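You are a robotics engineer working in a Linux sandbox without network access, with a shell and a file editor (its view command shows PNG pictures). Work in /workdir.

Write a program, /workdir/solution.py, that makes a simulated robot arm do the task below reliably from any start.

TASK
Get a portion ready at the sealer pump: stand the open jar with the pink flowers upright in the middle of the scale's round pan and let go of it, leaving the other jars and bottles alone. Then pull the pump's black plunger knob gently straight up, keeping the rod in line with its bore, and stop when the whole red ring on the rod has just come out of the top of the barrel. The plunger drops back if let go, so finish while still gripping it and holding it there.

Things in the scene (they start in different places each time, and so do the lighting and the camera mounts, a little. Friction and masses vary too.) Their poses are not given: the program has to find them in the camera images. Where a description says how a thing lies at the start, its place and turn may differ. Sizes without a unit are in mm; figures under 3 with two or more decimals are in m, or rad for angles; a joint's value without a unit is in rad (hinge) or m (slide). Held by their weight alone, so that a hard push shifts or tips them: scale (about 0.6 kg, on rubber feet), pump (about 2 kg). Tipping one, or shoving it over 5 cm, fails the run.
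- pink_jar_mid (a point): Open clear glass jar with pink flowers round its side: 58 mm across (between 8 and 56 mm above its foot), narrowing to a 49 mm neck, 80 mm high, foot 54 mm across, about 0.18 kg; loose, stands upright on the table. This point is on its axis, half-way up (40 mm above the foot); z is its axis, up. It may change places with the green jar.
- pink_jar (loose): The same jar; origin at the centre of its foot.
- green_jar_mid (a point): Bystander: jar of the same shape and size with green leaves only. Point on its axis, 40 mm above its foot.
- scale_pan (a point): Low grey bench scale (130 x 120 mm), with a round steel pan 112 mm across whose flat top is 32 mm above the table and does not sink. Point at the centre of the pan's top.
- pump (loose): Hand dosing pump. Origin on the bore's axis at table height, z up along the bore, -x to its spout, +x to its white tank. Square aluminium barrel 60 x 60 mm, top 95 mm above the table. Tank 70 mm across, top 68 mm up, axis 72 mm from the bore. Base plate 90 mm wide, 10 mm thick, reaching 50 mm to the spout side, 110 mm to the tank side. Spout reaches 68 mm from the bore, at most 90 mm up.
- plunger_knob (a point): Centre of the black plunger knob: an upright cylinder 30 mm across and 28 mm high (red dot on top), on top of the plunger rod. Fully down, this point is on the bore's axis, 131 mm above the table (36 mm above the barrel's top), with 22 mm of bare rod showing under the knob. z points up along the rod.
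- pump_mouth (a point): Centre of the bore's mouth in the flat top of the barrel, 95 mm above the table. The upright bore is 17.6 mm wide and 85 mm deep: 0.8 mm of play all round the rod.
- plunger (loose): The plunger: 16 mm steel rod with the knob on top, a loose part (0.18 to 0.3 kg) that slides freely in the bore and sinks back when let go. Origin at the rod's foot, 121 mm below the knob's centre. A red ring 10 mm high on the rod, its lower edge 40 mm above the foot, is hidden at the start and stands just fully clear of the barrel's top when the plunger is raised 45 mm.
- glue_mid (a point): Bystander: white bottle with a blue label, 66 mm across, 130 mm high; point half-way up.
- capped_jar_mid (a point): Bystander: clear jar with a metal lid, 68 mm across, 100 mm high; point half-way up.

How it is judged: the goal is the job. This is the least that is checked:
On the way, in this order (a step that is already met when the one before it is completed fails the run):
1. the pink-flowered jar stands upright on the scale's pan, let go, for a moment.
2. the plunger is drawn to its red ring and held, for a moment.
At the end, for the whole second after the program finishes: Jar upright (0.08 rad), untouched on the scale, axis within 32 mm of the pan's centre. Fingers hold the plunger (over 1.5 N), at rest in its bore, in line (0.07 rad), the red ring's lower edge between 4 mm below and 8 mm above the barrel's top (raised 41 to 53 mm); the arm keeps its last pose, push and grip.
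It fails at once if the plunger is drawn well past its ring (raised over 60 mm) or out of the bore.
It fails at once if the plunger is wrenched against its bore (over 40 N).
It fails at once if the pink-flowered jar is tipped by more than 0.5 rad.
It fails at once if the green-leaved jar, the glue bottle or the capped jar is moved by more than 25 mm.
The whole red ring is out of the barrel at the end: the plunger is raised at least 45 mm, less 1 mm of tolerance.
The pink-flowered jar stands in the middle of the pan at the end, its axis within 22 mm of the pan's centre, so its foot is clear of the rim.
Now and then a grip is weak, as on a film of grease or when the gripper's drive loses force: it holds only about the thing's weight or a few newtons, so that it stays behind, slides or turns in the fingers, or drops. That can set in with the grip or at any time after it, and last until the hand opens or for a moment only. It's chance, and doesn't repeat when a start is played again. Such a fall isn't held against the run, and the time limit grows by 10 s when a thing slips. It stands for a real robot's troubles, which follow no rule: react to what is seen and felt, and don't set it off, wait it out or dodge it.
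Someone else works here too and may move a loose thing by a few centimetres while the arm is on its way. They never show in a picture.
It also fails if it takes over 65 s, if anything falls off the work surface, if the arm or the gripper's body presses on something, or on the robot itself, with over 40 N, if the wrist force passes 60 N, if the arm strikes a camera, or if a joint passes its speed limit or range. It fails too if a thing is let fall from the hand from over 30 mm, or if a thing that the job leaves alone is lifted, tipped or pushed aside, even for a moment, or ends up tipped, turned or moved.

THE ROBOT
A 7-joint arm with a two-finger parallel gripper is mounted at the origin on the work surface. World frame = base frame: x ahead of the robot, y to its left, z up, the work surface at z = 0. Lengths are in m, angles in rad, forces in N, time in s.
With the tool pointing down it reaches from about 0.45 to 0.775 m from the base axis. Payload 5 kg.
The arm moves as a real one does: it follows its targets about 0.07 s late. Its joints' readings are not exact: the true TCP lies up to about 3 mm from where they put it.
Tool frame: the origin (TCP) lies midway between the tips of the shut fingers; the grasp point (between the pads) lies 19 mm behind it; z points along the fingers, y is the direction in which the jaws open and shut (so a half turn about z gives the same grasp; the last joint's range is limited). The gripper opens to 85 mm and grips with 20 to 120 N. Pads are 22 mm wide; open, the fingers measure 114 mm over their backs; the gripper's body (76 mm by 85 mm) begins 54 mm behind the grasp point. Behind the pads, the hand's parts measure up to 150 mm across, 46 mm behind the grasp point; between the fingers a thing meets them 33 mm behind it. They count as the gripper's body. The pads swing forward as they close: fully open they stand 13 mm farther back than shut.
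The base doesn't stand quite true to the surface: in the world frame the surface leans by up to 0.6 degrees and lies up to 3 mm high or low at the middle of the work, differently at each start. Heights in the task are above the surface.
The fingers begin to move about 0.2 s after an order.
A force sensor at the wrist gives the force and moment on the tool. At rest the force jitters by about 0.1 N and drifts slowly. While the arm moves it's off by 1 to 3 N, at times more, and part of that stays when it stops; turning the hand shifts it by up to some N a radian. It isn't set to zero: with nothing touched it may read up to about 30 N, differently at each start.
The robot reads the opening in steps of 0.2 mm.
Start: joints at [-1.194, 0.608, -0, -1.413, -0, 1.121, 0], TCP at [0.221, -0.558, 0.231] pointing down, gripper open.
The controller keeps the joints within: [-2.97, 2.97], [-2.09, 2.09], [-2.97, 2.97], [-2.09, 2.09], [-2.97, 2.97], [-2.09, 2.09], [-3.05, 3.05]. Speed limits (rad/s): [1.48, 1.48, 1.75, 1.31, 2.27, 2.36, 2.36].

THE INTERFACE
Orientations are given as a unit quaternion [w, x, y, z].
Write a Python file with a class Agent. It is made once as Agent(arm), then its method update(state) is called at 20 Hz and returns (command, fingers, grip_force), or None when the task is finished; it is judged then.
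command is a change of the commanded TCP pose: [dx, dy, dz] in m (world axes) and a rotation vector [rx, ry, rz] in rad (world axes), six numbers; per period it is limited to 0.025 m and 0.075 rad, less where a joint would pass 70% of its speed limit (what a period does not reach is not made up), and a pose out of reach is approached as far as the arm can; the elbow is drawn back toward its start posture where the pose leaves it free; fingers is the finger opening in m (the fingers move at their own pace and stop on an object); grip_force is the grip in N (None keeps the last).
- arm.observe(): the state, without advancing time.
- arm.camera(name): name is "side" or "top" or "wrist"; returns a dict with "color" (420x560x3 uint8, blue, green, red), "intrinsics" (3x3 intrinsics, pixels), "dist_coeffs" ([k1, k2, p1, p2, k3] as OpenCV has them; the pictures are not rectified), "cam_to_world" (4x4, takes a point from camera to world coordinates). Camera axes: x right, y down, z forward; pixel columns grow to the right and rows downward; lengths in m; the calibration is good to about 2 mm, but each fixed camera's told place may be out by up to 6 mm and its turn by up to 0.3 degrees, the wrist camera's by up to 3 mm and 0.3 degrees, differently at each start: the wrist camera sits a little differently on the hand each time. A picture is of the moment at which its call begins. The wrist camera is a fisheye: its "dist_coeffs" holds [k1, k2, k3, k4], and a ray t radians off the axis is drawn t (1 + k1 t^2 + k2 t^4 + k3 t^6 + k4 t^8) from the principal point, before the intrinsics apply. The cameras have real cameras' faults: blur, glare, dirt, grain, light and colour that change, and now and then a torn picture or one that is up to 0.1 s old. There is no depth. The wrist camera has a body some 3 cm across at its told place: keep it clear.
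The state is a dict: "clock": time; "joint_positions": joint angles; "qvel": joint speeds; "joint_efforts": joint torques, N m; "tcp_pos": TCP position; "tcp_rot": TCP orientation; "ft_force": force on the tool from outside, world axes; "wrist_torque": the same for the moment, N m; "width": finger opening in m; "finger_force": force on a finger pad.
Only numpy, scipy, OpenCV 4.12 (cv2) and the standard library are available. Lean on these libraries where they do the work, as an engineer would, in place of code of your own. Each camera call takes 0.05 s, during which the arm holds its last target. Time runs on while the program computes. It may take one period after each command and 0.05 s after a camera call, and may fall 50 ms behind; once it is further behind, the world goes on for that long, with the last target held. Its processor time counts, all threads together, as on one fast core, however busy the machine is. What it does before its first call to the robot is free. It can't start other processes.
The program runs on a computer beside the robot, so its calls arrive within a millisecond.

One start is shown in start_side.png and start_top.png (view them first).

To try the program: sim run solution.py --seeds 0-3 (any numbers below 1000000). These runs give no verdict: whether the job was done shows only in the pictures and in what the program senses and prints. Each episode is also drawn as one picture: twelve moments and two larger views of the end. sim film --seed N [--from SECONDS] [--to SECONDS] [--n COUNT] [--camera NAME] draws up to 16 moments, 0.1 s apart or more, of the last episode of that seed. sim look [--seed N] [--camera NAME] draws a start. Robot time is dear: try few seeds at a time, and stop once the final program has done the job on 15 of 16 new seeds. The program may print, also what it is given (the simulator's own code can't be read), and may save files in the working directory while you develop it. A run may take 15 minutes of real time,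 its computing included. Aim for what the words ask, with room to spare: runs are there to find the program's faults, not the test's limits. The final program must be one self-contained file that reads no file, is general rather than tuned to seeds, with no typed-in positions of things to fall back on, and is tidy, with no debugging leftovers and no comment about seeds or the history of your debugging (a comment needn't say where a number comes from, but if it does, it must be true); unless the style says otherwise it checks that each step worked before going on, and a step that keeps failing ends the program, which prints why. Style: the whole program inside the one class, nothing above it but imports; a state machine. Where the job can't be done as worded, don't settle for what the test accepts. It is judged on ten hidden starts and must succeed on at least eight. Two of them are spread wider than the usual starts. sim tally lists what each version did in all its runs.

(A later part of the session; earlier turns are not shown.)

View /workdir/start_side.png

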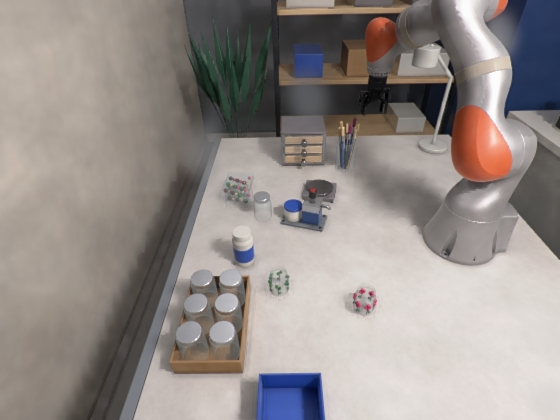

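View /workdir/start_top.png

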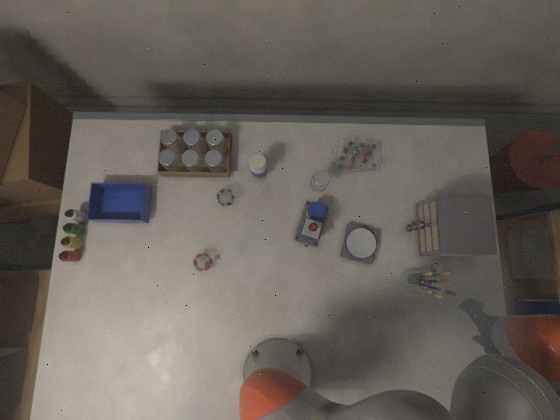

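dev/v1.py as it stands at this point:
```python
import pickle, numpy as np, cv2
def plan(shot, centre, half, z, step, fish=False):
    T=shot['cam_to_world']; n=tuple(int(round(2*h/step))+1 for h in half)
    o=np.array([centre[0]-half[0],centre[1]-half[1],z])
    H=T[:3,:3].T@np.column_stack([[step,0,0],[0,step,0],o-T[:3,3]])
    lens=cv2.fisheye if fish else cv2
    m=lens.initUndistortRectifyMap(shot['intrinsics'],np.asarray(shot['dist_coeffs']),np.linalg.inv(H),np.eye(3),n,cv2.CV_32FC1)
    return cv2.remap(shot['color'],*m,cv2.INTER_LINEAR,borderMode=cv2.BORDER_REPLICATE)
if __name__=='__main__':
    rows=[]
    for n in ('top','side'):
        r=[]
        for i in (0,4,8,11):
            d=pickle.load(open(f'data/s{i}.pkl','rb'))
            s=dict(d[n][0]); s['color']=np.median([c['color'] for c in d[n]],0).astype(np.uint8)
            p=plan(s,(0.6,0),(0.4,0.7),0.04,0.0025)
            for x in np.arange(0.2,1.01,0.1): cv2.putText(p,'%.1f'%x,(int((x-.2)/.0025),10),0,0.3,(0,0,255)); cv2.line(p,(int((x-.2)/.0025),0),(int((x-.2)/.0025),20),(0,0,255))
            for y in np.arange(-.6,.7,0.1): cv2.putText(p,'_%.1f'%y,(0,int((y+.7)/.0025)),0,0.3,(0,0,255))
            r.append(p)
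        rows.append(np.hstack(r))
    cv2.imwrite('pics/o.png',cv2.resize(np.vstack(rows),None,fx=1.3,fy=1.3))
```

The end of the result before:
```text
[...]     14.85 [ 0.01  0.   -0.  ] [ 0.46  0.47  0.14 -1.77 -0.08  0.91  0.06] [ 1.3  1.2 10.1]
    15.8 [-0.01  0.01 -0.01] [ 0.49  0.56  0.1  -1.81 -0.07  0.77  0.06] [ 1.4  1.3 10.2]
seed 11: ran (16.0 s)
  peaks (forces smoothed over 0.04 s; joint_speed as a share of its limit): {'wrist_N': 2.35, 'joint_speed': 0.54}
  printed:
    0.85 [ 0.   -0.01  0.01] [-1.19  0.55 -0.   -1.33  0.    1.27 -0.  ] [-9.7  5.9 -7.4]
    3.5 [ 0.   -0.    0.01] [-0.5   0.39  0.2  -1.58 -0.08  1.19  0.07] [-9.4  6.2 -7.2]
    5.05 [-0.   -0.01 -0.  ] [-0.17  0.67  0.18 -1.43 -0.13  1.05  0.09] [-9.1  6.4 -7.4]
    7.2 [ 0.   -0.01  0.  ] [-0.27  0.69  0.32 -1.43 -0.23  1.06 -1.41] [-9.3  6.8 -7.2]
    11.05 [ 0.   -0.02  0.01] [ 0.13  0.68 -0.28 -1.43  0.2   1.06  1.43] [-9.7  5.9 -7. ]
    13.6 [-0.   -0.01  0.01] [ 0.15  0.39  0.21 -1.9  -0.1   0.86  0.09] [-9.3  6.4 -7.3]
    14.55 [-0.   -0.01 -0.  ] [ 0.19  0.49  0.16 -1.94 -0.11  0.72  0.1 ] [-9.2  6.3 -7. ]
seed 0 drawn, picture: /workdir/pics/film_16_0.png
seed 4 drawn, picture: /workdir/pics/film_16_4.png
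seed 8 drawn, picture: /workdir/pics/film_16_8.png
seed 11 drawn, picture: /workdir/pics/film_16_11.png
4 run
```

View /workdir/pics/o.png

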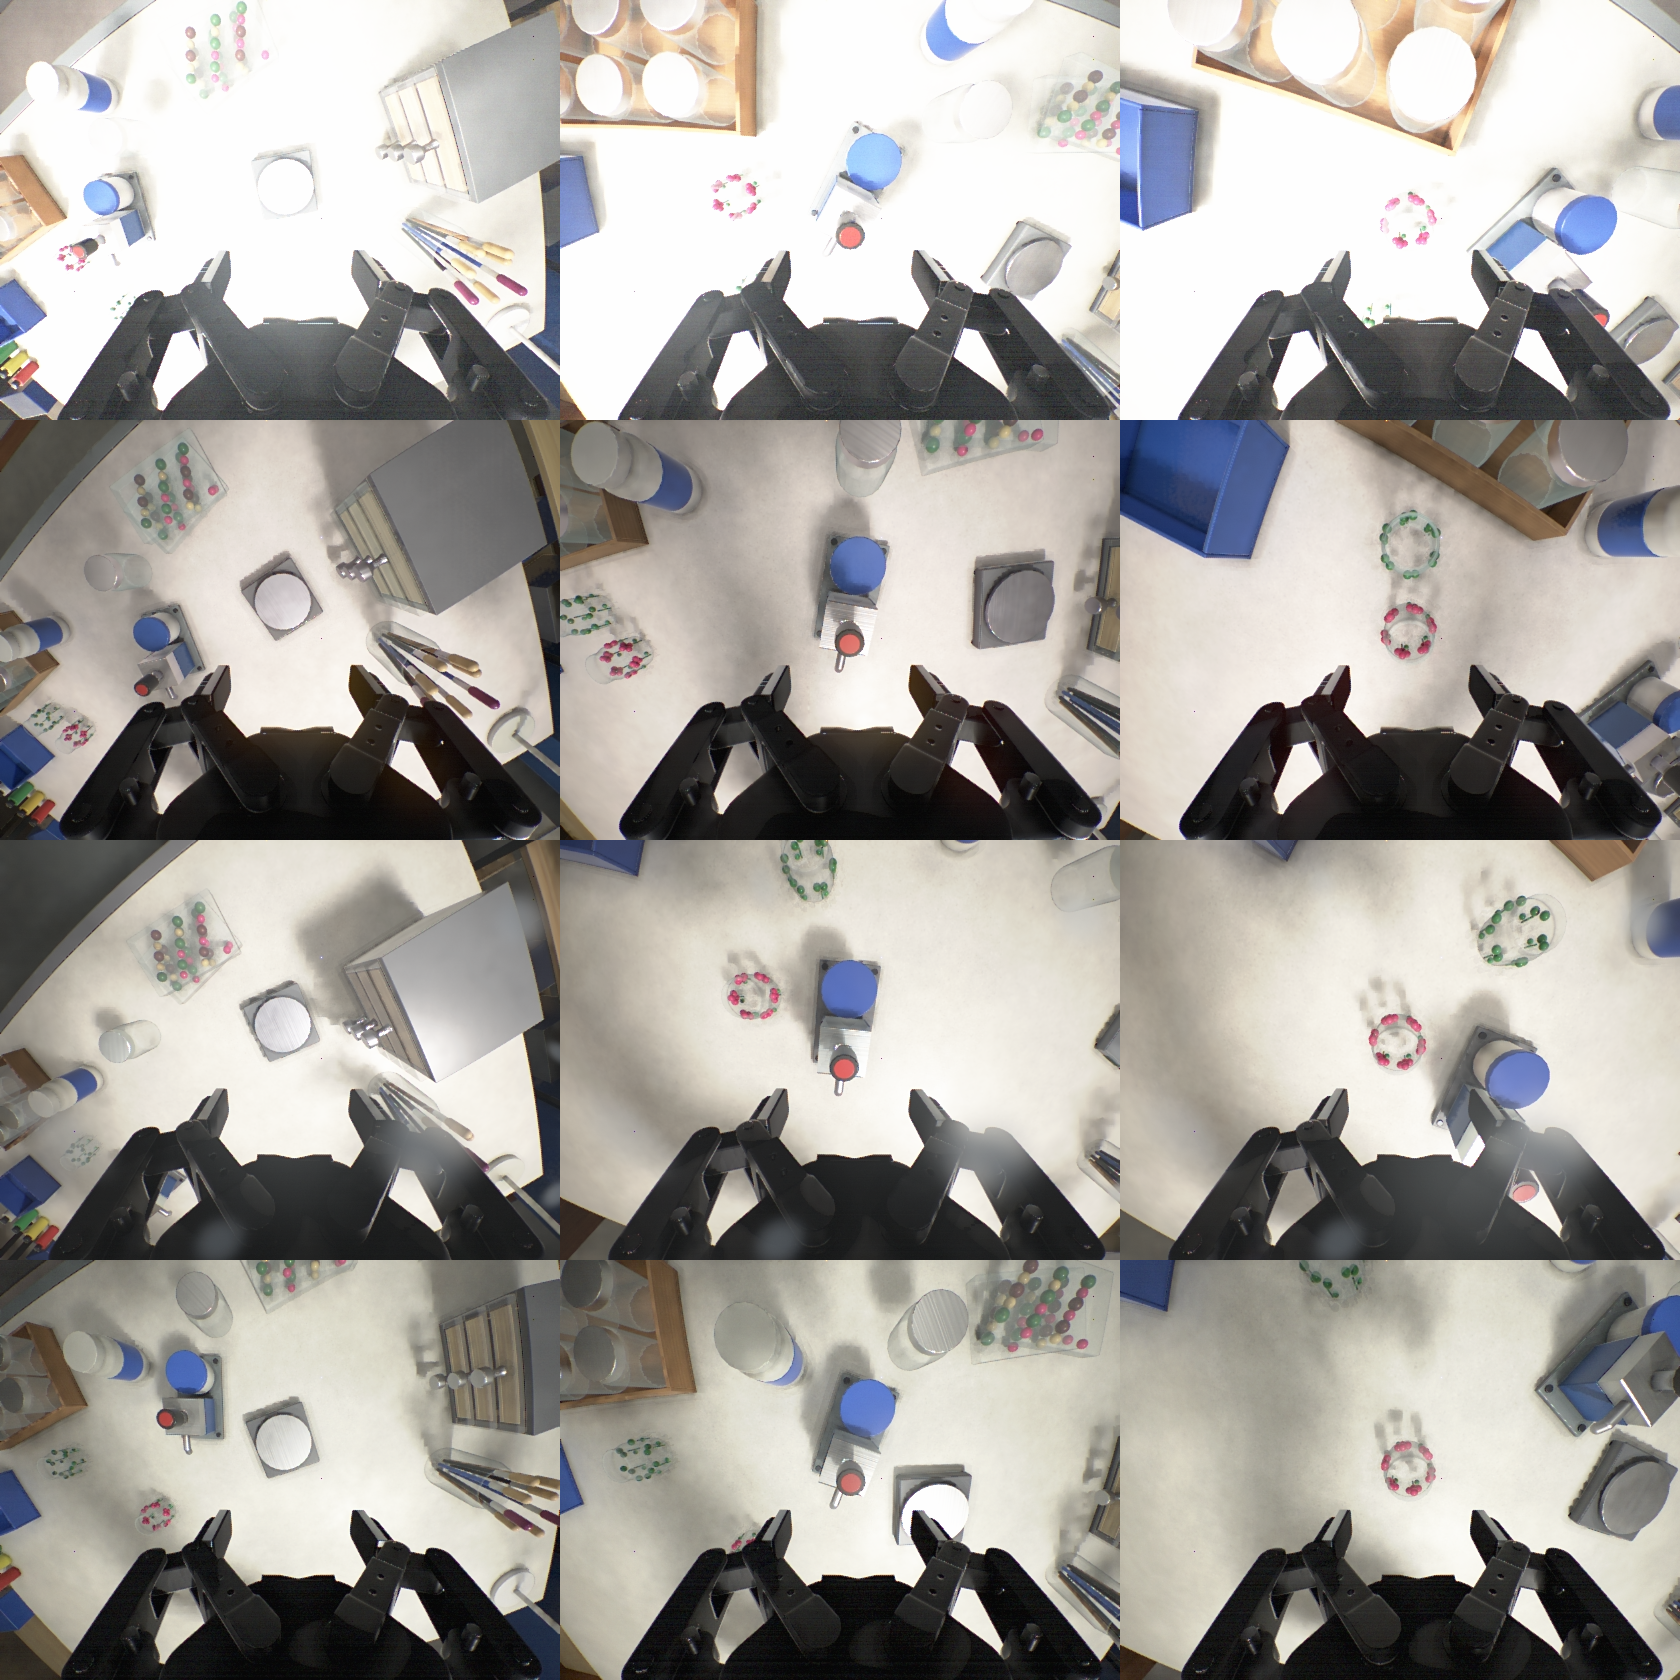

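```bash
cd /workdir; cat > dev/v4.py <<'EOF'
import pickle,cv2,numpy as np
from v1 import plan
np.set_printoptions(precision=4,suppress=True,linewidth=200)
def tints(p):
    l=np.log(p.astype(np.float32)+40)
    l-=np.median(l[::4,::4].reshape(-1,3),0)
    b,g,r=cv2.split(l)
    return dict(red=r-g-np.maximum(g-b,0), green=g-np.maximum(r,b), blue=b-np.maximum(r,g), grey=(b+g+r)/3)
def match(m,t,floor):
    t=cv2.GaussianBlur(t.astype(np.float32),(0,0),1); t=t-t.mean(); t/=t.std()*t.size
    var=cv2.blur(m*m,t.shape)-cv2.blur(m,t.shape)**2
    return cv2.filter2D(m,-1,t)/np.sqrt(np.maximum(var,0)+floor**2)
def rad(reach,S):
    n=int(reach/S); y,x=np.mgrid[-n:n+1,-n:n+1]*S; return np.hypot(x,y)
POS={0:((.637,.216),(.637,.054),(.547,-.291)),4:((.547,.285),(.556,-.09),(.526,-.357)),8:((.424,.27),(.403,.135),(.589,-.378)),11:((.436,.144),(.604,-.033),(.496,-.177))}
def loc(s,c,z,t,S,h):
    m=match(np.maximum(tints(plan(s,c,(h,h),z,S,True))['red'],0),t,.02); _,v,_,p=cv2.minMaxLoc(m); return np.array(p)*S+c-h,round(v,2)
for i,(jar,knob,pan) in POS.items():
    sh,_=pickle.load(open(f'data/f{i}.pkl','rb')); print('seed',i)
    r=rad(.045,.001)
    print(' ring radius',[(R,loc(sh[5][2][0],np.array(jar),.045,abs(r-R)<.004,.001,.08)[1]) for R in (.026,.028,.029,.03,.031,.032)])
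    for z in (.035,.045,.055): print(' z',z,[loc(sh[k][2][0],np.array(jar),z,abs(r-.029)<.004,.001,.08) for k in (1,2,4,5)])
    r=rad(.015,.0005)
    print(' dot radius',[(R,loc(sh[1][2][0],np.array(knob),.145,r<R,.0005,.04)[1]) for R in (.008,.009,.01,.011)])
    print([loc(sh[k][2][0],np.array(knob),.145,r<.01,.0005,.04) for k in (1,2,3)])
ims=[]
for i in range(12):
    d=pickle.load(open(f'data/s{i}.pkl','rb')); E={}
    for n in ('top','side'):
        s=dict(d[n][0]); im=cv2.medianBlur(np.median([c['color'] for c in d[n]],0).astype(np.uint8),3)
        l=cv2.GaussianBlur(np.log(im.astype(np.float32)+40),(0,0),1)
        e=np.abs(l-cv2.GaussianBlur(l,(0,0),2)).mean(2); e=cv2.GaussianBlur(e,(0,0),2)
        s['color']=e; f=np.percentile(plan(s,(.55,0),(.39,.6),0,.006),30); s['color']=np.clip((e-1.5*f)/.004,0,1); E[n]=s; print(round(f,4),end=' ')
    H=[np.minimum(*[plan(E[n],(.55,0),(.39,.6),z,.003) for n in E]) for z in (.05,.1,.14)]
    ims.append((np.dstack(H)*255).astype(np.uint8))
cv2.imwrite('pics/o.png',np.vstack([np.hstack(ims[:6]),np.hstack(ims[6:])]))
EOF
python3 dev/v4.py
```

View /workdir/pics/o.png

```text
seed 0
 ring radius [(0.026, 0.53), (0.028, 0.64), (0.029, 0.62), (0.03, 0.57), (0.031, 0.48), (0.032, 0.39)]
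 z 0.035 [(array([0.626, 0.215]), 0.66), (array([0.631, 0.212]), 0.69), (array([0.627, 0.21 ]), 0.65), (array([0.626, 0.209]), 0.63)]
 z 0.045 [(array([0.628, 0.21 ]), 0.64), (array([0.631, 0.209]), 0.68), (array([0.629, 0.211]), 0.64), (array([0.629, 0.211]), 0.62)]
 z 0.055 [(array([0.631, 0.206]), 0.59), (array([0.631, 0.206]), 0.61), (array([0.632, 0.213]), 0.57), (array([0.633, 0.213]), 0.55)]
 dot radius [(0.008, 0.75), (0.009, 0.86), (0.01, 0.94), (0.011, 0.96)]
[(array([0.627, 0.049]), 0.94), (array([0.633, 0.048]), 0.85), (array([0.63 , 0.053]), 0.8)]
seed 4
 ring radius [(0.026, 0.61), (0.028, 0.7), (0.029, 0.67), (0.03, 0.58), (0.031, 0.47), (0.032, 0.35)]
 z 0.035 [(array([0.547, 0.291]), 0.57), (array([0.624, 0.333]), 0.01), (array([0.548, 0.283]), 0.72), (array([0.548, 0.282]), 0.7)]
 z 0.045 [(array([0.55 , 0.278]), 0.59), (array([0.625, 0.324]), 0.01), (array([0.551, 0.284]), 0.68), (array([0.551, 0.284]), 0.67)]
 z 0.055 [(array([0.552, 0.266]), 0.57), (array([0.625, 0.326]), 0.01), (array([0.553, 0.286]), 0.6), (array([0.554, 0.286]), 0.56)]
 dot radius [(0.008, 0.79), (0.009, 0.9), (0.01, 0.96), (0.011, 0.96)]
[(array([ 0.559 , -0.0935]), 0.96), (array([ 0.5595, -0.093 ]), 0.97), (array([ 0.5585, -0.093 ]), 0.97)]
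seed 8
 ring radius [(0.026, 0.65), (0.028, 0.74), (0.029, 0.69), (0.03, 0.6), (0.031, 0.49), (0.032, 0.37)]
 z 0.035 [(array([0.42 , 0.273]), 0.72), (array([0.423, 0.272]), 0.72), (array([0.42 , 0.271]), 0.73), (array([0.429, 0.284]), 0.73)]
 z 0.045 [(array([0.422, 0.27 ]), 0.69), (array([0.421, 0.269]), 0.68), (array([0.422, 0.272]), 0.7), (array([0.431, 0.285]), 0.69)]
 z 0.055 [(array([0.423, 0.266]), 0.62), (array([0.42 , 0.267]), 0.6), (array([0.424, 0.273]), 0.62), (array([0.434, 0.286]), 0.58)]
 dot radius [(0.008, 0.8), (0.009, 0.91), (0.01, 0.97), (0.011, 0.97)]
[(array([0.4005, 0.137 ]), 0.97), (array([0.402 , 0.1355]), 0.97), (array([0.402, 0.138]), 0.97)]
seed 11
 ring radius [(0.026, 0.69), (0.028, 0.69), (0.029, 0.6), (0.03, 0.51), (0.031, 0.4), (0.032, 0.34)]
 z 0.035 [(array([0.441, 0.141]), 0.39), (array([0.445, 0.142]), 0.64), (array([0.44 , 0.141]), 0.72), (array([0.44 , 0.141]), 0.68)]
 z 0.045 [(array([0.449, 0.134]), 0.38), (array([0.45 , 0.138]), 0.59), (array([0.442, 0.142]), 0.65), (array([0.443, 0.142]), 0.6)]
 z 0.055 [(array([0.456, 0.128]), 0.37), (array([0.455, 0.135]), 0.52), (array([0.445, 0.143]), 0.55), (array([0.447, 0.142]), 0.48)]
 dot radius [(0.008, 0.84), (0.009, 0.93), (0.01, 0.97), (0.011, 0.94)]
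[(array([ 0.608, -0.037]), 0.97), (array([ 0.6105, -0.037 ]), 0.98), (array([ 0.608 , -0.0345]), 0.98)]
0.0017 0.0015 0.0017 0.002 0.0027 0.0017 0.0019 0.0019 0.0019 0.0025 0.0017 0.0003 0.0029 0.0024 0.0018 0.001 0.0021 0.002 0.0023 0.0017 0.0019 0.0021 0.0012 0.0018
```

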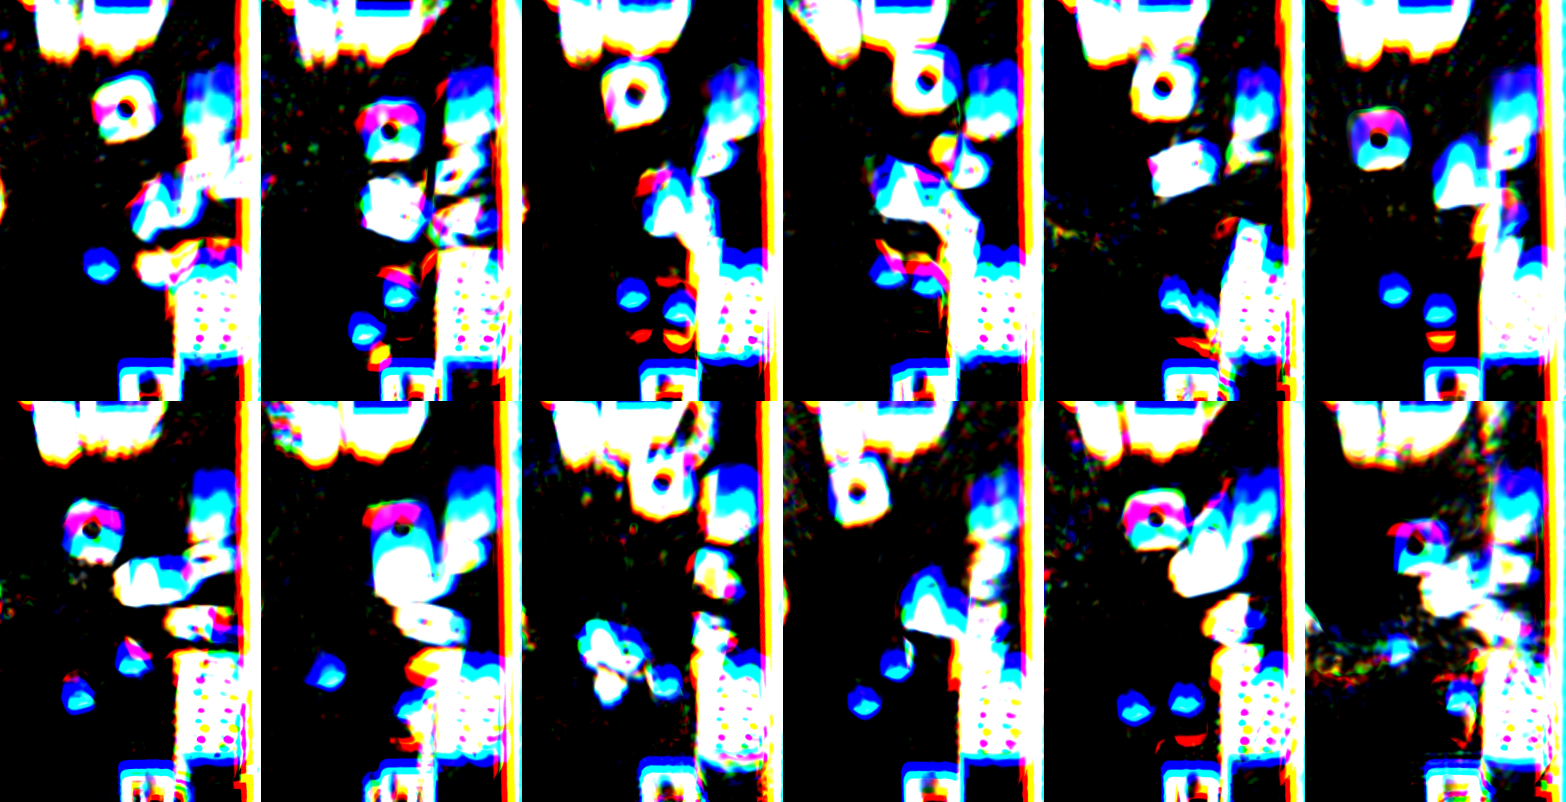

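```bash
cd /workdir; cat > solution.py <<'EOF'
from collections import Counter

import cv2
import numpy as np
from scipy import ndimage, sparse
from scipy.sparse.csgraph import dijkstra
from scipy.spatial.transform import Rotation


class Agent:
    """Stands the pink jar on the scale, then draws the plunger to its red ring.

    A state machine: each state is a generator that yields one command per period
    and returns the next state. A pose is [x, y, z, yaw] of the TCP, tool down.
    Things are found in plan views: pictures warped onto a level plane.
    """

    PERIOD = 0.05
    MAX_TRIES = 5

    # The things; heights are above the table.
    JAR_RADIUS, JAR_HEIGHT, FLOWER_Z = 0.029, 0.080, 0.040
    PAN_RADIUS, PAN_Z, SCALE_HALF = 0.056, 0.032, 0.0625
    KNOB_RADIUS, DOT_RADIUS, DOT_Z = 0.015, 0.0105, 0.145
    ROD_RADIUS, BARREL_Z = 0.008, 0.095
    TANK_RADIUS, TANK_Z, TANK_OFFSET = 0.035, 0.068, 0.072
    UNKNOWN_HEIGHT = 0.25

    # Arm and hand.
    OPEN, JAR_GRIP, KNOB_GRIP = 0.085, 35.0, 40.0
    UPRIGHT_REACH, LEANING_REACH, FAR_REACH = 0.418, 0.37, 0.76
    WRIST_LENGTH, TURN_RANGE, TURN_SPEED = 0.30, 2.6, 1.4
    BUMP_FORCE = 12.0

    # TCP heights, and other working distances.
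    TRAVEL_Z, HOVER_Z, JAR_GRASP_Z, KNOB_GRASP_Z = 0.30, 0.19, 0.035, 0.112
    CARRY_LIFT, STROKE, CENTRED = 0.055, 0.048, 0.012

    # The part of the table that is searched, and the cell sizes of its maps.
    AREA_CENTRE, AREA_HALF = np.array([0.55, 0.0]), np.array([0.39, 0.60])
    SURVEY_CELL, MAP_CELL = 0.003, 0.006

    def __init__(self, arm):
        cv2.setNumThreads(1)
        self.arm = arm
        self.sensed = arm.observe()
        ahead = self.sensed_rotation().apply([1, 0, 0])
        self.pose = np.append(self.sensed["tcp_pos"], self.bearing(ahead))
        self.fingers, self.grip = self.OPEN, self.JAR_GRIP
        self.failures = Counter()
        self.jar = self.pan = self.knob = None
        self.heights = None
        self.camera_bias = np.zeros(2)
        self.held = None
        self.raised = 0.0
        self.state = self.survey
        self.steps = self.state()

    def update(self, state):
        self.sensed = state
        while self.state is not None:
            try:
                return next(self.steps), self.fingers, self.grip
            except StopIteration as finished:
                self.state = finished.value
                self.steps = self.state() if self.state else None
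        return None

    def retry(self, why, state):
        """Counts a failure of the present state; too many of them end the program."""
        name = self.state.__name__
        self.failures[name] += 1
        if self.failures[name] >= self.MAX_TRIES:
            print(f"Giving up: {name} failed {self.MAX_TRIES} times: {why}.")
            return None
        print(f"{name}: {why}; trying again.")
        return state

    # ------------------------------------------------------------------ states

    def survey(self):
        """Finds the things roughly in the fixed cameras and maps the obstacles."""
        yield from self.wait(self.PERIOD)
        shots = self.photograph("top"), self.photograph("side")
        self.jar = self.survey_jar(shots, "red", 0.8)
        self.pan = self.survey_scale(shots)
        self.knob, tank = self.survey_pump(shots)
        for name, place in (("pink jar", self.jar), ("scale", self.pan), ("pump", self.knob)):
            if place is None:
                return self.retry(f"the {name} is not to be seen", self.survey)
        self.heights = self.map_heights(shots, tank, self.survey_jar(shots, "green", 0.7))
        return self.inspect_scale

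    def inspect_scale(self):
        """Measures the pan's centre with the wrist camera."""
        yield from self.travel(self.pan, self.TRAVEL_Z, self.bearing(self.pan))
        pan = self.see_pan(self.photograph("wrist"), self.pan, 0.05)
        if pan is None:
            return self.retry("the pan is not under the hand", self.inspect_scale)
        self.pan = pan
        return self.approach_jar

    def approach_jar(self):
        """Lowers the open hand round the jar, looking again on the way down."""
        yaw = self.clear_yaw(self.jar, self.JAR_GRASP_Z, 0.0)
        yield from self.travel(self.jar, self.HOVER_Z, yaw)
        expected, search = self.jar, 0.12
        for height in (0.125, 0.090, self.JAR_GRASP_Z):
            jar = self.see_standing_jar(search)
            if jar is None:
                return self.retry("the jar is not under the hand", self.approach_jar)
            self.jar, search = jar, 0.06
            if np.linalg.norm(jar - expected) > 0.03:
                return self.retry("the jar is not where it was", self.approach_jar)
            yield from self.move(xy=jar, speed=0.1)
            z = self.support(jar) + height
            if (yield from self.move(z=z, speed=0.1, stop=self.contact(self.BUMP_FORCE))):
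                return self.retry("the hand met something", self.approach_jar)
            yield from self.settle()
        return self.grip_jar

    def grip_jar(self):
        """Closes on the jar and lifts it a little to see that it comes along."""
        z = self.support(self.jar) + self.FLOWER_Z
        jar = self.see_jar(self.photograph("wrist"), self.jar, 0.04, z)
        if jar is None or np.linalg.norm(jar - self.jar) > 0.009:
            return self.retry("the jar is not between the fingers", self.approach_jar)
        self.fingers, self.grip = 0.0, self.JAR_GRIP
        yield from self.await_fingers()
        if not self.note_grip(self.see_jar, z, self.JAR_RADIUS):
            return self.retry("the fingers missed the jar", self.release_jar)
        yield from self.move(z=self.pose[2] + 0.015, speed=0.06)
        yield from self.wait(0.15)
        if not self.grip_is_sound(0.004):
            return self.retry("the jar slipped on lifting", self.set_down_jar)
        return self.carry_jar

    def carry_jar(self):
        """Takes the jar to above the pan, as low as the obstacles allow."""
        path = self.plan_carry()

        def must_stop():
            over_table = self.pose[2] < self.JAR_GRASP_Z + self.CARRY_LIFT + 0.002
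            off_scale = np.linalg.norm(self.pose[:2] - self.pan) > 0.125
            return self.hand_is_empty() or (self.grip_gives() and over_table and off_scale)

        stopped = yield from self.follow(path, 0.2, must_stop)
        yield from self.settle()
        self.jar = self.pose[:2]
        if stopped:
            return self.retry("the jar slipped on the way", self.set_down_jar)
        pan = self.see_pan(self.photograph("wrist"), self.pan, 0.05)
        if pan is not None:
            self.jar = self.pan = pan
            yield from self.move(xy=pan, speed=0.08)
        return self.set_down_jar

    def set_down_jar(self):
        """Lowers the jar where it is until its foot is felt to land."""
        yield from self.wait(0.15)
        if self.hand_is_empty():
            return self.release_jar
        slip = self.slip(3)
        landing = self.support(self.pose[:2]) + self.JAR_GRASP_Z
        near = landing + 0.009 + (0.02 if slip is None else max(slip, 0.0))
        landed = self.contact(4.0)
        if not (yield from self.move(z=min(near, self.pose[2]), speed=0.04, stop=landed)):
            while not landed() and not self.hand_is_empty():
                if self.pose[2] < landing - 0.014:
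                    return self.retry("the jar's landing was not felt", self.release_jar)
                yield self.command(self.pose - [0, 0, 0.0005, 0])
        yield self.command(np.append(self.sensed["tcp_pos"], self.pose[3]))
        return self.release_jar

    def release_jar(self):
        """Lets go, rises clear and checks that the jar stands in the pan's middle."""
        self.fingers = self.OPEN
        yield from self.await_fingers()
        if self.sensed["width"] < self.OPEN - 0.005:
            return self.retry("the fingers do not open", self.release_jar)
        yield from self.travel(self.pose[:2], self.HOVER_Z, self.pose[3])
        jar = self.see_standing_jar(0.12)
        if jar is None:
            return self.retry("no upright jar is to be seen", self.release_jar)
        self.jar = jar
        if not self.support(jar):
            return self.approach_jar
        pan = self.see_pan(self.photograph("wrist"), self.pan, 0.05)
        self.pan = self.pan if pan is None else pan
        miss = np.linalg.norm(jar - self.pan)
        report = f"the jar stands {miss * 1000:.0f} mm from the pan's centre"
        if miss > self.CENTRED:
            return self.retry(report, self.approach_jar)
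        print(f"Placed: {report}.")
        return self.sight_knob

    def sight_knob(self):
        """Sights the knob at three yaws, which parts its place from the camera's error."""
        yaw = self.clear_yaw(self.knob, self.KNOB_GRASP_Z, 0.0)
        side = -1.0 if yaw > self.bearing(self.knob) else 1.0
        above, rows, sightings = self.knob, [], []
        for turn in (1.8, 0.9, 0.0):
            yield from self.travel(above, self.HOVER_Z, yaw + side * turn)
            dot = self.see_dot(self.photograph("wrist"), above, 0.06, self.DOT_Z)
            if dot is None:
                return self.retry("the knob is not under the hand", self.sight_knob)
            rows.append(np.hstack([np.eye(2), self.turned(self.pose[3])]))
            sightings.append(dot)
        fit, misfit, _, _ = np.linalg.lstsq(np.vstack(rows), np.hstack(sightings), rcond=None)
        if np.sqrt(misfit[0]) > 0.002:
            return self.retry("the sightings of the knob disagree", self.sight_knob)
        self.knob, self.camera_bias = fit[:2], fit[2:]
        return self.approach_knob

    def approach_knob(self):
        """Lowers the open hand round the knob, checking that the pump stays put."""
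        for z in (self.DOT_Z + 0.005, self.KNOB_GRASP_Z):
            yield from self.move(xy=self.knob, speed=0.1)
            bumped = yield from self.move(z=z, speed=0.1, stop=self.contact(self.BUMP_FORCE))
            if not bumped:
                yield from self.settle()
            if bumped or not self.knob_is_centred():
                yield from self.move(z=self.HOVER_Z, speed=0.15)
                return self.retry("the knob is not where it was", self.approach_knob)
        return self.grip_knob

    def grip_knob(self):
        """Closes gently on the knob, giving way sideways so as not to load the bore."""
        self.fingers, self.grip = 2 * self.KNOB_RADIUS + 0.012, self.KNOB_GRIP
        yield from self.await_fingers()
        self.free_force = self.sensed["ft_force"]
        while self.fingers > 2 * self.KNOB_RADIUS - 0.006:
            self.fingers -= 0.001
            yield self.command(self.pose + self.give_way())
        self.fingers = 0.0
        for _ in range(12):
            yield self.command(self.pose + self.give_way())
        if not self.note_grip(self.see_dot, self.DOT_Z, self.KNOB_RADIUS):
            return self.retry("the fingers missed the knob", self.release_knob)
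        return self.pull

    def pull(self):
        """Draws the plunger up, taking the slip seen in the hand off the hand's rise."""
        doubts = 0
        while self.pose[2] < self.KNOB_GRASP_Z + self.STROKE - 1e-4:
            rise = self.pose[2] - self.KNOB_GRASP_Z
            step = min(0.0025, 0.0005 + rise / 3, 0.0002 + (self.STROKE - rise) / 3)
            yield self.command(self.pose + self.give_way() + [0, 0, step, 0])
            doubts = 0 if self.grip_is_sound(0.003, frames=1) else doubts + 1
            if doubts >= 3:
                return self.retry("the knob slipped", self.release_knob)
        return self.hold

    def hold(self):
        """Finishes once the plunger is held at its height and the red ring shows."""
        for _ in range(6):
            yield self.command(self.pose + self.give_way())
        if not self.see_ring(self.photograph("wrist")):
            return self.retry("the red ring does not show", self.release_knob)
        slip = self.slip(3)
        yield from self.wait(self.PERIOD)
        if slip is None or abs(slip) > 0.002 or self.grip_gives():
            return self.retry("the knob slipped", self.release_knob)
        raised = self.sensed["tcp_pos"][2] - self.KNOB_GRASP_Z - slip
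        print(f"Done: the plunger is held {raised * 1000:.1f} mm up, its red ring showing.")
        return None

    def release_knob(self):
        """Lets the plunger down gently and opens the hand for a fresh grip."""
        seated = self.contact(8.0)
        while self.pose[2] > self.KNOB_GRASP_Z + 0.003 and not seated():
            slip = self.slip(1) or 0.0
            if self.hand_is_empty() or self.pose[2] - slip < self.KNOB_GRASP_Z + 0.006:
                break
            yield self.command(self.pose - [0, 0, 0.003, 0])
        self.fingers = self.OPEN
        yield from self.await_fingers()
        return self.approach_knob

    # ------------------------------------------------------------------ motion

    @staticmethod
    def bearing(point):
        return np.arctan2(point[1], point[0])

    @staticmethod
    def turned(angle):
        return Rotation.from_euler("z", angle).as_matrix()[:2, :2]

    def sensed_rotation(self):
        return Rotation.from_quat(self.sensed["tcp_rot"], scalar_first=True)

    def rotation(self, pose):
        """Tool down, but leaning outward where the elbow could not fold far enough."""
        reach = np.linalg.norm(pose[:2])
        lean = max(self.UPRIGHT_REACH - reach, 0.0) / self.WRIST_LENGTH
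        axis = np.array([-pose[1], pose[0], 0.0]) / reach
        return Rotation.from_rotvec(lean * axis) * Rotation.from_euler("xz", [np.pi, pose[3]])

    def command(self, pose):
        """The command that takes the target to this pose."""
        turn = self.rotation(pose) * self.rotation(self.pose).inv()
        shift = pose[:3] - self.pose[:3]
        self.pose = pose
        return np.concatenate([shift, turn.as_rotvec()])

    def wait(self, seconds):
        for _ in range(round(seconds / self.PERIOD)):
            yield np.zeros(6)

    def settle(self):
        """Comes to rest, making up any motion that the controller cut short."""
        for _ in range(4):
            yield from self.wait(0.25)
            shift = self.pose[:3] - self.sensed["tcp_pos"]
            turn = (self.rotation(self.pose) * self.sensed_rotation().inv()).as_rotvec()
            if np.linalg.norm(shift) < 0.001 and np.linalg.norm(turn) < 0.005:
                return
            if np.abs(self.sensed["qvel"]).max() < 0.01:
                yield np.concatenate([shift, turn])

    def follow(self, path, speed, stop=None):
        """Eases along a row of poses; returns whether stop() ended the motion."""
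        legs = np.diff(path, axis=0)
        times = np.maximum(np.linalg.norm(legs[:, :3], axis=1) / speed,
                           np.abs(legs[:, 3]) / self.TURN_SPEED)
        times = np.append(0.0, np.cumsum(times))
        if times[-1] < 0.002:
            return False
        pace = np.convolve(np.ones(int(times[-1] / self.PERIOD) + 1), np.hanning(8)[1:-1])
        for time in np.cumsum(pace) / pace.sum() * times[-1]:
            yield self.command(np.array([np.interp(time, times, axis) for axis in path.T]))
            if stop and stop():
                return True
        return False

    def move(self, speed, xy=None, z=None, stop=None):
        """Moves in a straight line."""
        goal = self.pose.copy()
        goal[:2] = goal[:2] if xy is None else xy
        goal[2] = goal[2] if z is None else z
        return (yield from self.follow(np.array([self.pose, goal]), speed, stop))

    def travel(self, xy, z, yaw):
        """Rises to z if below it, then swings round the base to the given pose."""
        if self.pose[2] < z:
            yield from self.move(z=z, speed=0.2)
        start = [np.linalg.norm(self.pose[:2]), self.bearing(self.pose), *self.pose[2:]]
        goal = [np.linalg.norm(xy), self.bearing(xy), z, yaw]
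        reach, bearing, *rest = np.linspace(start, goal, 50).T
        yield from self.follow(
            np.column_stack([reach * np.cos(bearing), reach * np.sin(bearing), *rest]), 0.3)
        yield from self.settle()

    def await_fingers(self):
        """Waits for the fingers to start and to stop again."""
        yield from self.wait(0.3)
        for _ in range(20):
            width = self.sensed["width"]
            yield from self.wait(0.1)
            if abs(self.sensed["width"] - width) < 0.0003:
                return

    # ---------------------------------------------------------- touch and grip

    def contact(self, limit):
        """A test for an upward push on the tool, counted from the present reading."""
        zero = self.sensed["ft_force"][2]
        return lambda: self.sensed["ft_force"][2] - zero > limit

    def give_way(self):
        """A small level step along any sideways force on the tool."""
        force = (self.sensed["ft_force"] - self.free_force)[:2]
        excess = force - np.clip(force, -2.0, 2.0)
        return np.append(np.clip(excess * 4e-5, -3e-4, 3e-4), [0.0, 0.0])

    def note_grip(self, see, z, radius):
        """Records how a fresh grip looks and feels; returns whether it holds the thing."""
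        shot = self.photograph("wrist")
        self.held = {"see": see, "z": z, "camera": shot["cam_to_world"],
                     "place": see(shot, self.pose[:2], 0.02, z),
                     "width": self.sensed["width"], "force": self.sensed["finger_force"]}
        return self.held["place"] is not None and abs(self.held["width"] - 2 * radius) < 0.004

    def hand_is_empty(self):
        return self.sensed["width"] < self.held["width"] - 0.014

    def grip_gives(self):
        return (abs(self.sensed["width"] - self.held["width"]) > 0.002
                or self.sensed["finger_force"] < 0.3 * self.grip)

    def slip(self, frames):
        """How far the held thing has slid down in the hand, or None if it is not seen."""
        camera, place, z = self.held["camera"], self.held["place"], self.held["z"]
        shot = dict(self.photograph("wrist", frames), cam_to_world=camera)
        seen = self.held["see"](shot, place, 0.03, z)
        if seen is None:
            return None
        eye = camera[:3, 3]
        return (eye[2] - z) * (np.linalg.norm(place - eye[:2]) / np.linalg.norm(seen - eye[:2]) - 1)

    def grip_is_sound(self, tolerance, frames=3):
        slip = self.slip(frames)
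        return slip is not None and abs(slip) < tolerance and not self.grip_gives()

    # ---------------------------------------------------------------- planning

    def support(self, xy):
        """Height of what a jar at xy would stand on."""
        return self.PAN_Z if np.linalg.norm(xy - self.pan) < self.PAN_RADIUS else 0.0

    def map_points(self):
        columns, rows = np.round(2 * self.AREA_HALF / self.MAP_CELL).astype(int) + 1
        cells = np.dstack(np.meshgrid(np.arange(columns), np.arange(rows)))
        return cells * self.MAP_CELL + self.AREA_CENTRE - self.AREA_HALF

    def map_cells(self, points):
        """Fractional (rows, columns) of points in the obstacle map."""
        return ((points - self.AREA_CENTRE + self.AREA_HALF) / self.MAP_CELL).T[::-1]

    def map_heights(self, shots, tank, green_jar):
        """Obstacle heights: the known things as discs, anything else that is seen as tall."""
        along = (tank - self.knob) / np.linalg.norm(tank - self.knob)
        discs = [(self.jar, self.JAR_RADIUS, 0.0),
                 (self.pan, 0.085, self.PAN_Z),
                 (self.knob, self.KNOB_RADIUS, self.DOT_Z),
                 (self.knob, 0.043, self.BARREL_Z),
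                 (self.knob - 0.053 * along, 0.015, 0.090),
                 (self.knob - 0.005 * along, 0.060, 0.010),
                 (tank, self.TANK_RADIUS, self.TANK_Z),
                 (tank, 0.055, 0.010)]
        if green_jar is not None and np.linalg.norm(green_jar - self.jar) > 2 * self.JAR_RADIUS:
            discs.append((green_jar, self.JAR_RADIUS, self.JAR_HEIGHT))
        points = self.map_points()
        unknown = self.survey_clutter(shots)
        heights = np.zeros(unknown.shape, np.float32)
        for centre, radius, height in discs:
            gap = np.linalg.norm(points - centre, axis=2) - radius
            unknown &= gap > 0.018
            heights = np.maximum(heights, np.float32(height) * (gap < 0.018))
        heights[ndimage.binary_opening(unknown, np.ones((4, 4)))] = self.UNKNOWN_HEIGHT
        return heights

    def clear_yaw(self, xy, z, liked_turn):
        """The yaw that leaves the open hand most room with its TCP at (xy, z)."""
        z += self.support(xy)
        turns = np.linspace(-self.TURN_RANGE, self.TURN_RANGE, 53)
        yaws = self.bearing(xy) + turns
        score = -0.006 * np.abs(turns - liked_turn)
        # Fingers, knuckles and camera: height above the TCP, reach, angles from tool x.
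        jaws = np.add.outer([-np.pi / 2, np.pi / 2], [-0.25, 0.0, 0.25]).ravel()
        for above, reach, angles in ((0.0, 0.058, jaws), (0.04, 0.077, jaws),
                                     (0.12, 0.092, [-0.25, 0.1])):
            free = self.heights < z + above - 0.01
            room = ndimage.distance_transform_edt(free) - ndimage.distance_transform_edt(~free)
            headings = np.add.outer(yaws, angles)
            points = xy + reach * np.dstack([np.cos(headings), np.sin(headings)])
            room = ndimage.map_coordinates(room, self.map_cells(points), order=1).min(axis=0)
            score += np.minimum(room * self.MAP_CELL, 0.022)
        return yaws[np.argmax(score)]

    def needed_lift(self):
        """How high the jar's foot must be at each cell for jar and hand to pass."""
        heights = np.minimum(self.heights, self.DOT_Z)
        lift = np.full_like(heights, self.CARRY_LIFT)
        # Jar, fingers and knuckles: reach from the axis, height above the foot.
        for reach, above in ((self.JAR_RADIUS + 0.006, 0.0), (0.055, 0.035), (0.078, 0.070)):
            disc = np.uint8(self.radii(reach, self.MAP_CELL) <= reach)
            lift = np.maximum(lift, cv2.dilate(heights, disc) + 0.018 - above)
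        return lift

    def plan_carry(self):
        """Poses from here to the pan, by the route that needs the least lifting."""
        points, lift = self.map_points(), self.needed_lift()
        reach = np.linalg.norm(points, axis=2)
        extra = lift - self.CARRY_LIFT
        cost = (1 + 100 * (extra + ndimage.gaussian_filter(extra, 3))
                + 20 * np.maximum(self.UPRIGHT_REACH - reach, 0)
                + 1000 * ((reach < self.LEANING_REACH) | (reach > self.FAR_REACH)))
        route = points.reshape(-1, 2)[self.cheapest_route(cost, self.pose[:2], self.pan)]
        route = np.vstack([[self.pose[:2]] * 12, route, [self.pan] * 12])
        route = ndimage.gaussian_filter1d(route, 3, axis=0, mode="nearest")

        lifts = ndimage.map_coordinates(lift, self.map_cells(route), order=0)
        lifts = ndimage.uniform_filter1d(ndimage.maximum_filter1d(lifts, 7), 7)
        turn = self.pose[3] - self.bearing(self.pose)
        last_turn = self.clear_yaw(self.pan, self.JAR_GRASP_Z, turn) - self.bearing(self.pan)
        turns = np.interp(np.linspace(0, 1, len(route)), [0.2, 0.75], [turn, last_turn])
        path = np.column_stack([route, lifts + self.JAR_GRASP_Z, self.bearing(route.T) + turns])
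        return np.vstack([self.pose, path])

    def cheapest_route(self, cost, start, goal):
        """Flat cell indices of the cheapest way between two points of the map."""
        index = np.arange(cost.size).reshape(cost.shape)
        graph = sparse.csr_array((cost.size, cost.size))
        for a, b, length in ((index[:, :-1], index[:, 1:], 1.0), (index[:-1], index[1:], 1.0),
                             (index[:-1, :-1], index[1:, 1:], np.sqrt(2)),
                             (index[:-1, 1:], index[1:, :-1], np.sqrt(2))):
            a, b = a.ravel(), b.ravel()
            graph += sparse.csr_array((length * (cost.flat[a] + cost.flat[b]), (a, b)), graph.shape)
        first, last = (index[tuple(np.round(self.map_cells(p)).astype(int))] for p in (start, goal))
        _, onward = dijkstra(graph, directed=False, indices=last, return_predecessors=True)
        route = [first]
        while route[-1] != last:
            route.append(onward[route[-1]])
        return route

    # ------------------------------------------------------------ image basics

    def photograph(self, name, frames=3):
        """The median of a few frames, which sheds grain and torn pictures."""
        shots = [self.arm.camera(name) for _ in range(frames)]
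        color = shots[0]["color"]
        if frames > 1:
            a, b, c = (shot["color"] for shot in shots)
            color = np.clip(c, np.minimum(a, b), np.maximum(a, b))
        return dict(shots[-1], color=color, lens=cv2.fisheye if name == "wrist" else cv2)

    @staticmethod
    def plan_view(shot, centre, half, z, cell):
        """The picture warped onto the plane at height z; columns run along x, rows along y."""
        half = np.broadcast_to(half, 2)
        camera = shot["cam_to_world"]
        corner = np.append(centre - half, z) - camera[:3, 3]
        to_ray = camera[:3, :3].T @ np.column_stack([[cell, 0, 0], [0, cell, 0], corner])
        size = tuple(round(2 * extent / cell) + 1 for extent in half)
        maps = shot["lens"].initUndistortRectifyMap(
            shot["intrinsics"], np.asarray(shot["dist_coeffs"]), np.linalg.inv(to_ray),
            np.eye(3), size, cv2.CV_32FC1)
        return cv2.remap(shot["color"], *maps, cv2.INTER_LINEAR, borderMode=cv2.BORDER_REPLICATE)

    @staticmethod
    def tint(view, name):
        """How strongly each pixel has the named tint, the view's colour cast taken out."""
        levels = np.log(np.float32(view) + 40)
        blue, green, red = cv2.split(levels - np.median(levels[::4, ::4], axis=(0, 1)))
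        if name == "dark":
            return -(blue + green + red) / 3
        return np.maximum({"red": red - green - np.maximum(green - blue, 0),
                           "green": green - np.maximum(red, blue),
                           "blue": blue - np.maximum(red, green)}[name], 0)

    @staticmethod
    def offsets(half, cell):
        count = round(half / cell)
        return np.mgrid[-count:count + 1, -count:count + 1] * cell

    def radii(self, half, cell):
        return np.hypot(*self.offsets(half, cell))

    @staticmethod
    def match_patch(image, mask, noise=0.015):
        """Normalised correlation with a mask, damped where the image is nearly flat."""
        kernel = cv2.GaussianBlur(np.float32(mask), (0, 0), 1)
        kernel = (kernel - kernel.mean()) / (kernel.std() * kernel.size)
        variance = cv2.blur(image * image, kernel.shape) - cv2.blur(image, kernel.shape) ** 2
        return cv2.filter2D(image, -1, kernel) / np.sqrt(np.maximum(variance, 0) + noise ** 2)

    @staticmethod
    def edge_field(image, noise=0.008):
        """Edge directions as doubled angles, so that light-to-dark equals dark-to-light."""
        image = cv2.GaussianBlur(np.float32(image), (0, 0), 0.8)
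        dx, dy = cv2.Sobel(image, -1, 1, 0, scale=1 / 8), cv2.Sobel(image, -1, 0, 1, scale=1 / 8)
        return np.array([dx * dx - dy * dy, 2 * dx * dy]) / (dx * dx + dy * dy + noise ** 2)

    def match_outline(self, edges, mask):
        """The share of a mask's outline that has an edge running along it."""
        outline = self.edge_field(mask, 1.0)
        outline /= np.hypot(*outline).sum()
        return sum(cv2.filter2D(part, -1, kernel) for part, kernel in zip(edges, outline))

    @staticmethod
    def best_place(score, centre, cell, least):
        """World xy of a score map's peak, or None if it is below the least score."""
        _, best, _, peak = cv2.minMaxLoc(score)
        if best < least:
            return None
        patch = cv2.getRectSubPix(np.float32(score), (3, 3), peak)
        before, after = np.array([patch[1, 0], patch[0, 1]]), np.array([patch[1, 2], patch[2, 1]])
        fraction = (after - before) / (2 * (2 * best - before - after) + 1e-9)
        return centre + (peak + fraction - (np.array(score.shape[::-1]) - 1) / 2) * cell

    # ----------------------------------------------------------- fixed cameras

    def table_tints(self, shots, z, name):
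        return [self.tint(self.plan_view(shot, self.AREA_CENTRE, self.AREA_HALF, z,
                                         self.SURVEY_CELL), name) for shot in shots]

    @staticmethod
    def slacken(score):
        """Spreads a score by as much as the two cameras may disagree."""
        return cv2.dilate(score, np.ones((11, 11)))

    def survey_jar(self, shots, tint, least):
        top, side = self.table_tints(shots, self.FLOWER_Z, tint)
        radii = self.radii(0.05, self.SURVEY_CELL)
        score = (self.match_patch(top, np.abs(radii - self.JAR_RADIUS) < 0.004, 0.01)
                 + self.slacken(self.match_patch(side, radii < 1.25 * self.JAR_RADIUS)))
        return self.best_place(score, self.AREA_CENTRE, self.SURVEY_CELL, least)

    def survey_scale(self, shots):
        """The scale is a circle in a square from above, and a dark patch from the side."""
        top, side = self.table_tints(shots, self.PAN_Z, "dark")
        edges, offsets = self.edge_field(top), self.offsets(0.1, self.SURVEY_CELL)
        squares = [np.abs(np.tensordot(self.turned(angle), offsets, 1)).max(axis=0) < self.SCALE_HALF
                   for angle in np.arange(10) * np.pi / 20]
        square = np.max([self.match_outline(edges, mask) for mask in squares], axis=0)
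        radii = np.hypot(*offsets)
        score = (self.match_outline(edges, radii < self.PAN_RADIUS)
                 + cv2.dilate(square, np.ones((5, 5)))
                 + self.slacken(self.match_patch(side, radii < 0.07)) / 2)
        return self.best_place(score, self.AREA_CENTRE, self.SURVEY_CELL, 1.2)

    def survey_pump(self, shots):
        """The knob and the tank: a red dot and a blue lid at the right distance apart."""
        cell, scores = self.SURVEY_CELL, []
        for z, tint, radius in ((self.DOT_Z, "red", self.DOT_RADIUS),
                                (self.TANK_Z, "blue", self.TANK_RADIUS)):
            top, side = self.table_tints(shots, z, tint)
            disc = self.radii(radius + 0.015, cell) < radius
            scores.append(self.match_patch(top, disc) + self.slacken(self.match_patch(side, disc)))
        dot, lid = scores
        apart = np.uint8(np.abs(self.radii(0.08, cell) - self.TANK_OFFSET) < 0.005)
        places = [self.best_place(own + cv2.dilate(other, apart), self.AREA_CENTRE, cell, 2.4)
                  for own, other in ((dot, lid), (lid, dot))]
        return tuple(places)

    def survey_clutter(self, shots):
        """Map cells above which both cameras see detail rather than bare table."""
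        area = self.AREA_CENTRE, self.AREA_HALF
        occupied = []
        for shot in shots:
            levels = np.log(np.float32(cv2.medianBlur(shot["color"], 3)) + 40)
            levels = cv2.GaussianBlur(levels, (0, 0), 1)
            detail = np.abs(levels - cv2.GaussianBlur(levels, (0, 0), 2)).mean(axis=2)
            shot = dict(shot, color=cv2.GaussianBlur(detail, (0, 0), 2))
            views = np.array([self.plan_view(shot, *area, z, self.MAP_CELL) for z in (0.06, 0.1)])
            occupied.append(views > 1.5 * np.percentile(views, 30) + 0.003)
        return np.all(occupied, axis=0).any(axis=0)

    # ------------------------------------------------------------ wrist camera

    def see_red(self, shot, near, search, z, mask, cell, least):
        """The centre of a red pattern at height z, up to `search` away from `near`."""
        rim = len(mask) // 2
        red = self.tint(self.plan_view(shot, near, search + rim * cell, z, cell), "red")
        return self.best_place(self.match_patch(red, mask)[rim:-rim, rim:-rim], near, cell, least)

    def see_jar(self, shot, near, search, z):
        ring = np.abs(self.radii(0.042, 0.001) - self.JAR_RADIUS + 0.0005) < 0.004
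        return self.see_red(shot, near, search, z, ring, 0.001, 0.3)

    def see_dot(self, shot, near, search, z):
        disc = self.radii(self.KNOB_RADIUS, 0.0005) < self.DOT_RADIUS
        return self.see_red(shot, near, search, z, disc, 0.0005, 0.5)

    def see_pan(self, shot, near, search):
        cell, rim = 0.002, 32
        view = self.plan_view(shot, near, search + rim * cell, self.PAN_Z, cell)
        score = self.match_outline(self.edge_field(self.tint(view, "dark")),
                                   self.radii(rim * cell, cell) < self.PAN_RADIUS)
        return self.best_place(score[rim:-rim, rim:-rim], near, cell, 0.4)

    def see_standing_jar(self, search):
        """The jar near its last known place, whether on the table or on the pan."""
        shot, jar = self.photograph("wrist"), self.jar
        for reach in (search, 0.03):
            if jar is not None:
                jar = self.see_jar(shot, jar, reach, self.support(jar) + self.FLOWER_Z)
        return jar

    def knob_is_centred(self):
        """Whether the knob is on the hand's axis; if it is elsewhere, notes where."""
        dot = self.see_dot(self.photograph("wrist"), self.knob, 0.06, self.DOT_Z)
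        if dot is None:
            return False
        knob = dot - self.turned(self.pose[3]) @ self.camera_bias
        if np.linalg.norm(knob - self.knob) < 0.004:
            return True
        self.knob = knob
        return False

    def see_ring(self, shot):
        """Whether the rod is red just above the barrel, on the side facing the camera."""
        facing = self.turned(self.pose[3]) @ (self.camera_bias + [self.ROD_RADIUS, 0.0])
        view = self.plan_view(shot, self.pose[:2] + facing, 0.03, self.BARREL_Z + 0.008, 0.0005)
        red = self.tint(view, "red")[self.radii(0.03, 0.0005) < 0.007]
        return np.percentile(red, 90) > 0.1
EOF
cat > dev/wrap.py <<'EOF'


import pickle as _pk, time as _tm
_Base = Agent
class Agent(_Base):
    def __init__(s, arm):
        s._f = open('/workdir/data/run_%d.pkl' % _tm.time_ns(), 'wb'); print('LOG', s._f.name)
        s._last = None; s._tl = []
        super().__init__(arm)
    def _w(s, *a):
        _pk.dump((s.sensed['clock'], s.state.__name__ if s.state else None) + a, s._f); s._f.flush()
    def update(s, st):
        out = super().update(st)
        s._w('st', st, s.pose, s.fingers)
        n = s.state.__name__ if s.state else None
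        if n != s._last: s._tl.append('%s@%.1f' % (n, st['clock'])); s._last = n
        if out is None: print(' '.join(s._tl))
        return out
    def photograph(s, name, *a, **k):
        sh = super().photograph(name, *a, **k); s._w('shot', name, {k: v for k, v in sh.items() if k != 'lens'}); return sh
    def best_place(s, score, centre, cell, least):
        p = _Base.best_place(score, centre, cell, least); s._w('peak', float(score.max()), least, cell, p); return p
    def slip(s, *a, **k):
        v = super().slip(*a, **k); s._w('slip', v); return v
    def plan_carry(s):
        p = super().plan_carry(); s._w('path', p, s.heights); return p
EOF
cat > dev/go.sh <<'EOF'
#!/bin/bash
cd /workdir; cat solution.py dev/wrap.py $2 > dev/logged.py
sim run dev/logged.py --seeds $1 > dev/out.txt
awk '/^seed .*:/{s=$2; sub(":","",s)} /LOG/{system("mv " $2 " data/r" s ".pkl")}' dev/out.txt
grep -v LOG dev/out.txt; cat dev/out.txt >> dev/all.txt
EOF
cat > dev/lg.py <<'EOF'
import pickle,numpy as np,sys,cv2
np.set_printoptions(precision=4,suppress=True,linewidth=200)
def load(i):
    f=open(f'/workdir/data/r{i}.pkl','rb'); o=[]
    while 1:
        try:o.append(pickle.load(f))
        except Exception: return o
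if __name__=='__main__':
    L=load(sys.argv[1]); a,b=(map(float,sys.argv[2:4]) if len(sys.argv)>2 else (0,0))
    for e in L:
        if b and not a<=e[0]<=b: continue
        if e[2] in('peak','slip'): print('%.2f'%e[0],e[1],e[2],*[np.round(v,4) if v is not None else None for v in e[3:]])
        if e[2]=='st' and b: s=e[3]; print('%.2f'%e[0],e[1],s['tcp_pos'],np.round(s['ft_force'],1),'w %.4f ff %.1f'%(s['width'],s['finger_force']))
EOF
chmod +x dev/go.sh; dev/go.sh 0,4
```

```text
seed 0: ran (37.48 s, 0.18 s of it while the program computed)
  peaks (forces smoothed over 0.04 s; joint_speed as a share of its limit): {'wrist_N': 14.24, 'joint_speed': 0.69}
  printed:
    Placed: the jar stands 1 mm from the pan's centre.
    Done: the plunger is held 47.9 mm up, its red ring showing.
    survey@0.0 inspect_scale@0.1 approach_jar@3.1 grip_jar@10.7 carry_jar@12.3 set_down_jar@18.9 release_jar@21.1 sight_knob@22.8 approach_knob@27.9 grip_knob@30.4 pull@32.8 hold@35.5 None@36.2
seed 4: ran (48.49 s, 0.19 s of it while the program computed)
  peaks (forces smoothed over 0.04 s; joint_speed as a share of its limit): {'wrist_N': 13.21, 'joint_speed': 0.52}
  printed:
    grip_jar: the jar slipped on lifting; trying again.
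    set_down_jar: the jar's landing was not felt; trying again.
    Placed: the jar stands 1 mm from the pan's centre.
    Done: the plunger is held 48.0 mm up, its red ring showing.
    survey@0.0 inspect_scale@0.1 approach_jar@2.9 grip_jar@10.0 set_down_jar@11.6 release_jar@15.0 approach_jar@16.9 grip_jar@21.5 carry_jar@23.1 set_down_jar@28.7 release_jar@30.4 sight_knob@32.2 approach_knob@39.0 grip_knob@41.4 pull@43.8 hold@46.5 None@47.2
seed 0 drawn, picture: /workdir/pics/film_18_0.png
seed 4 drawn, picture: /workdir/pics/film_18_4.png
2 run
```

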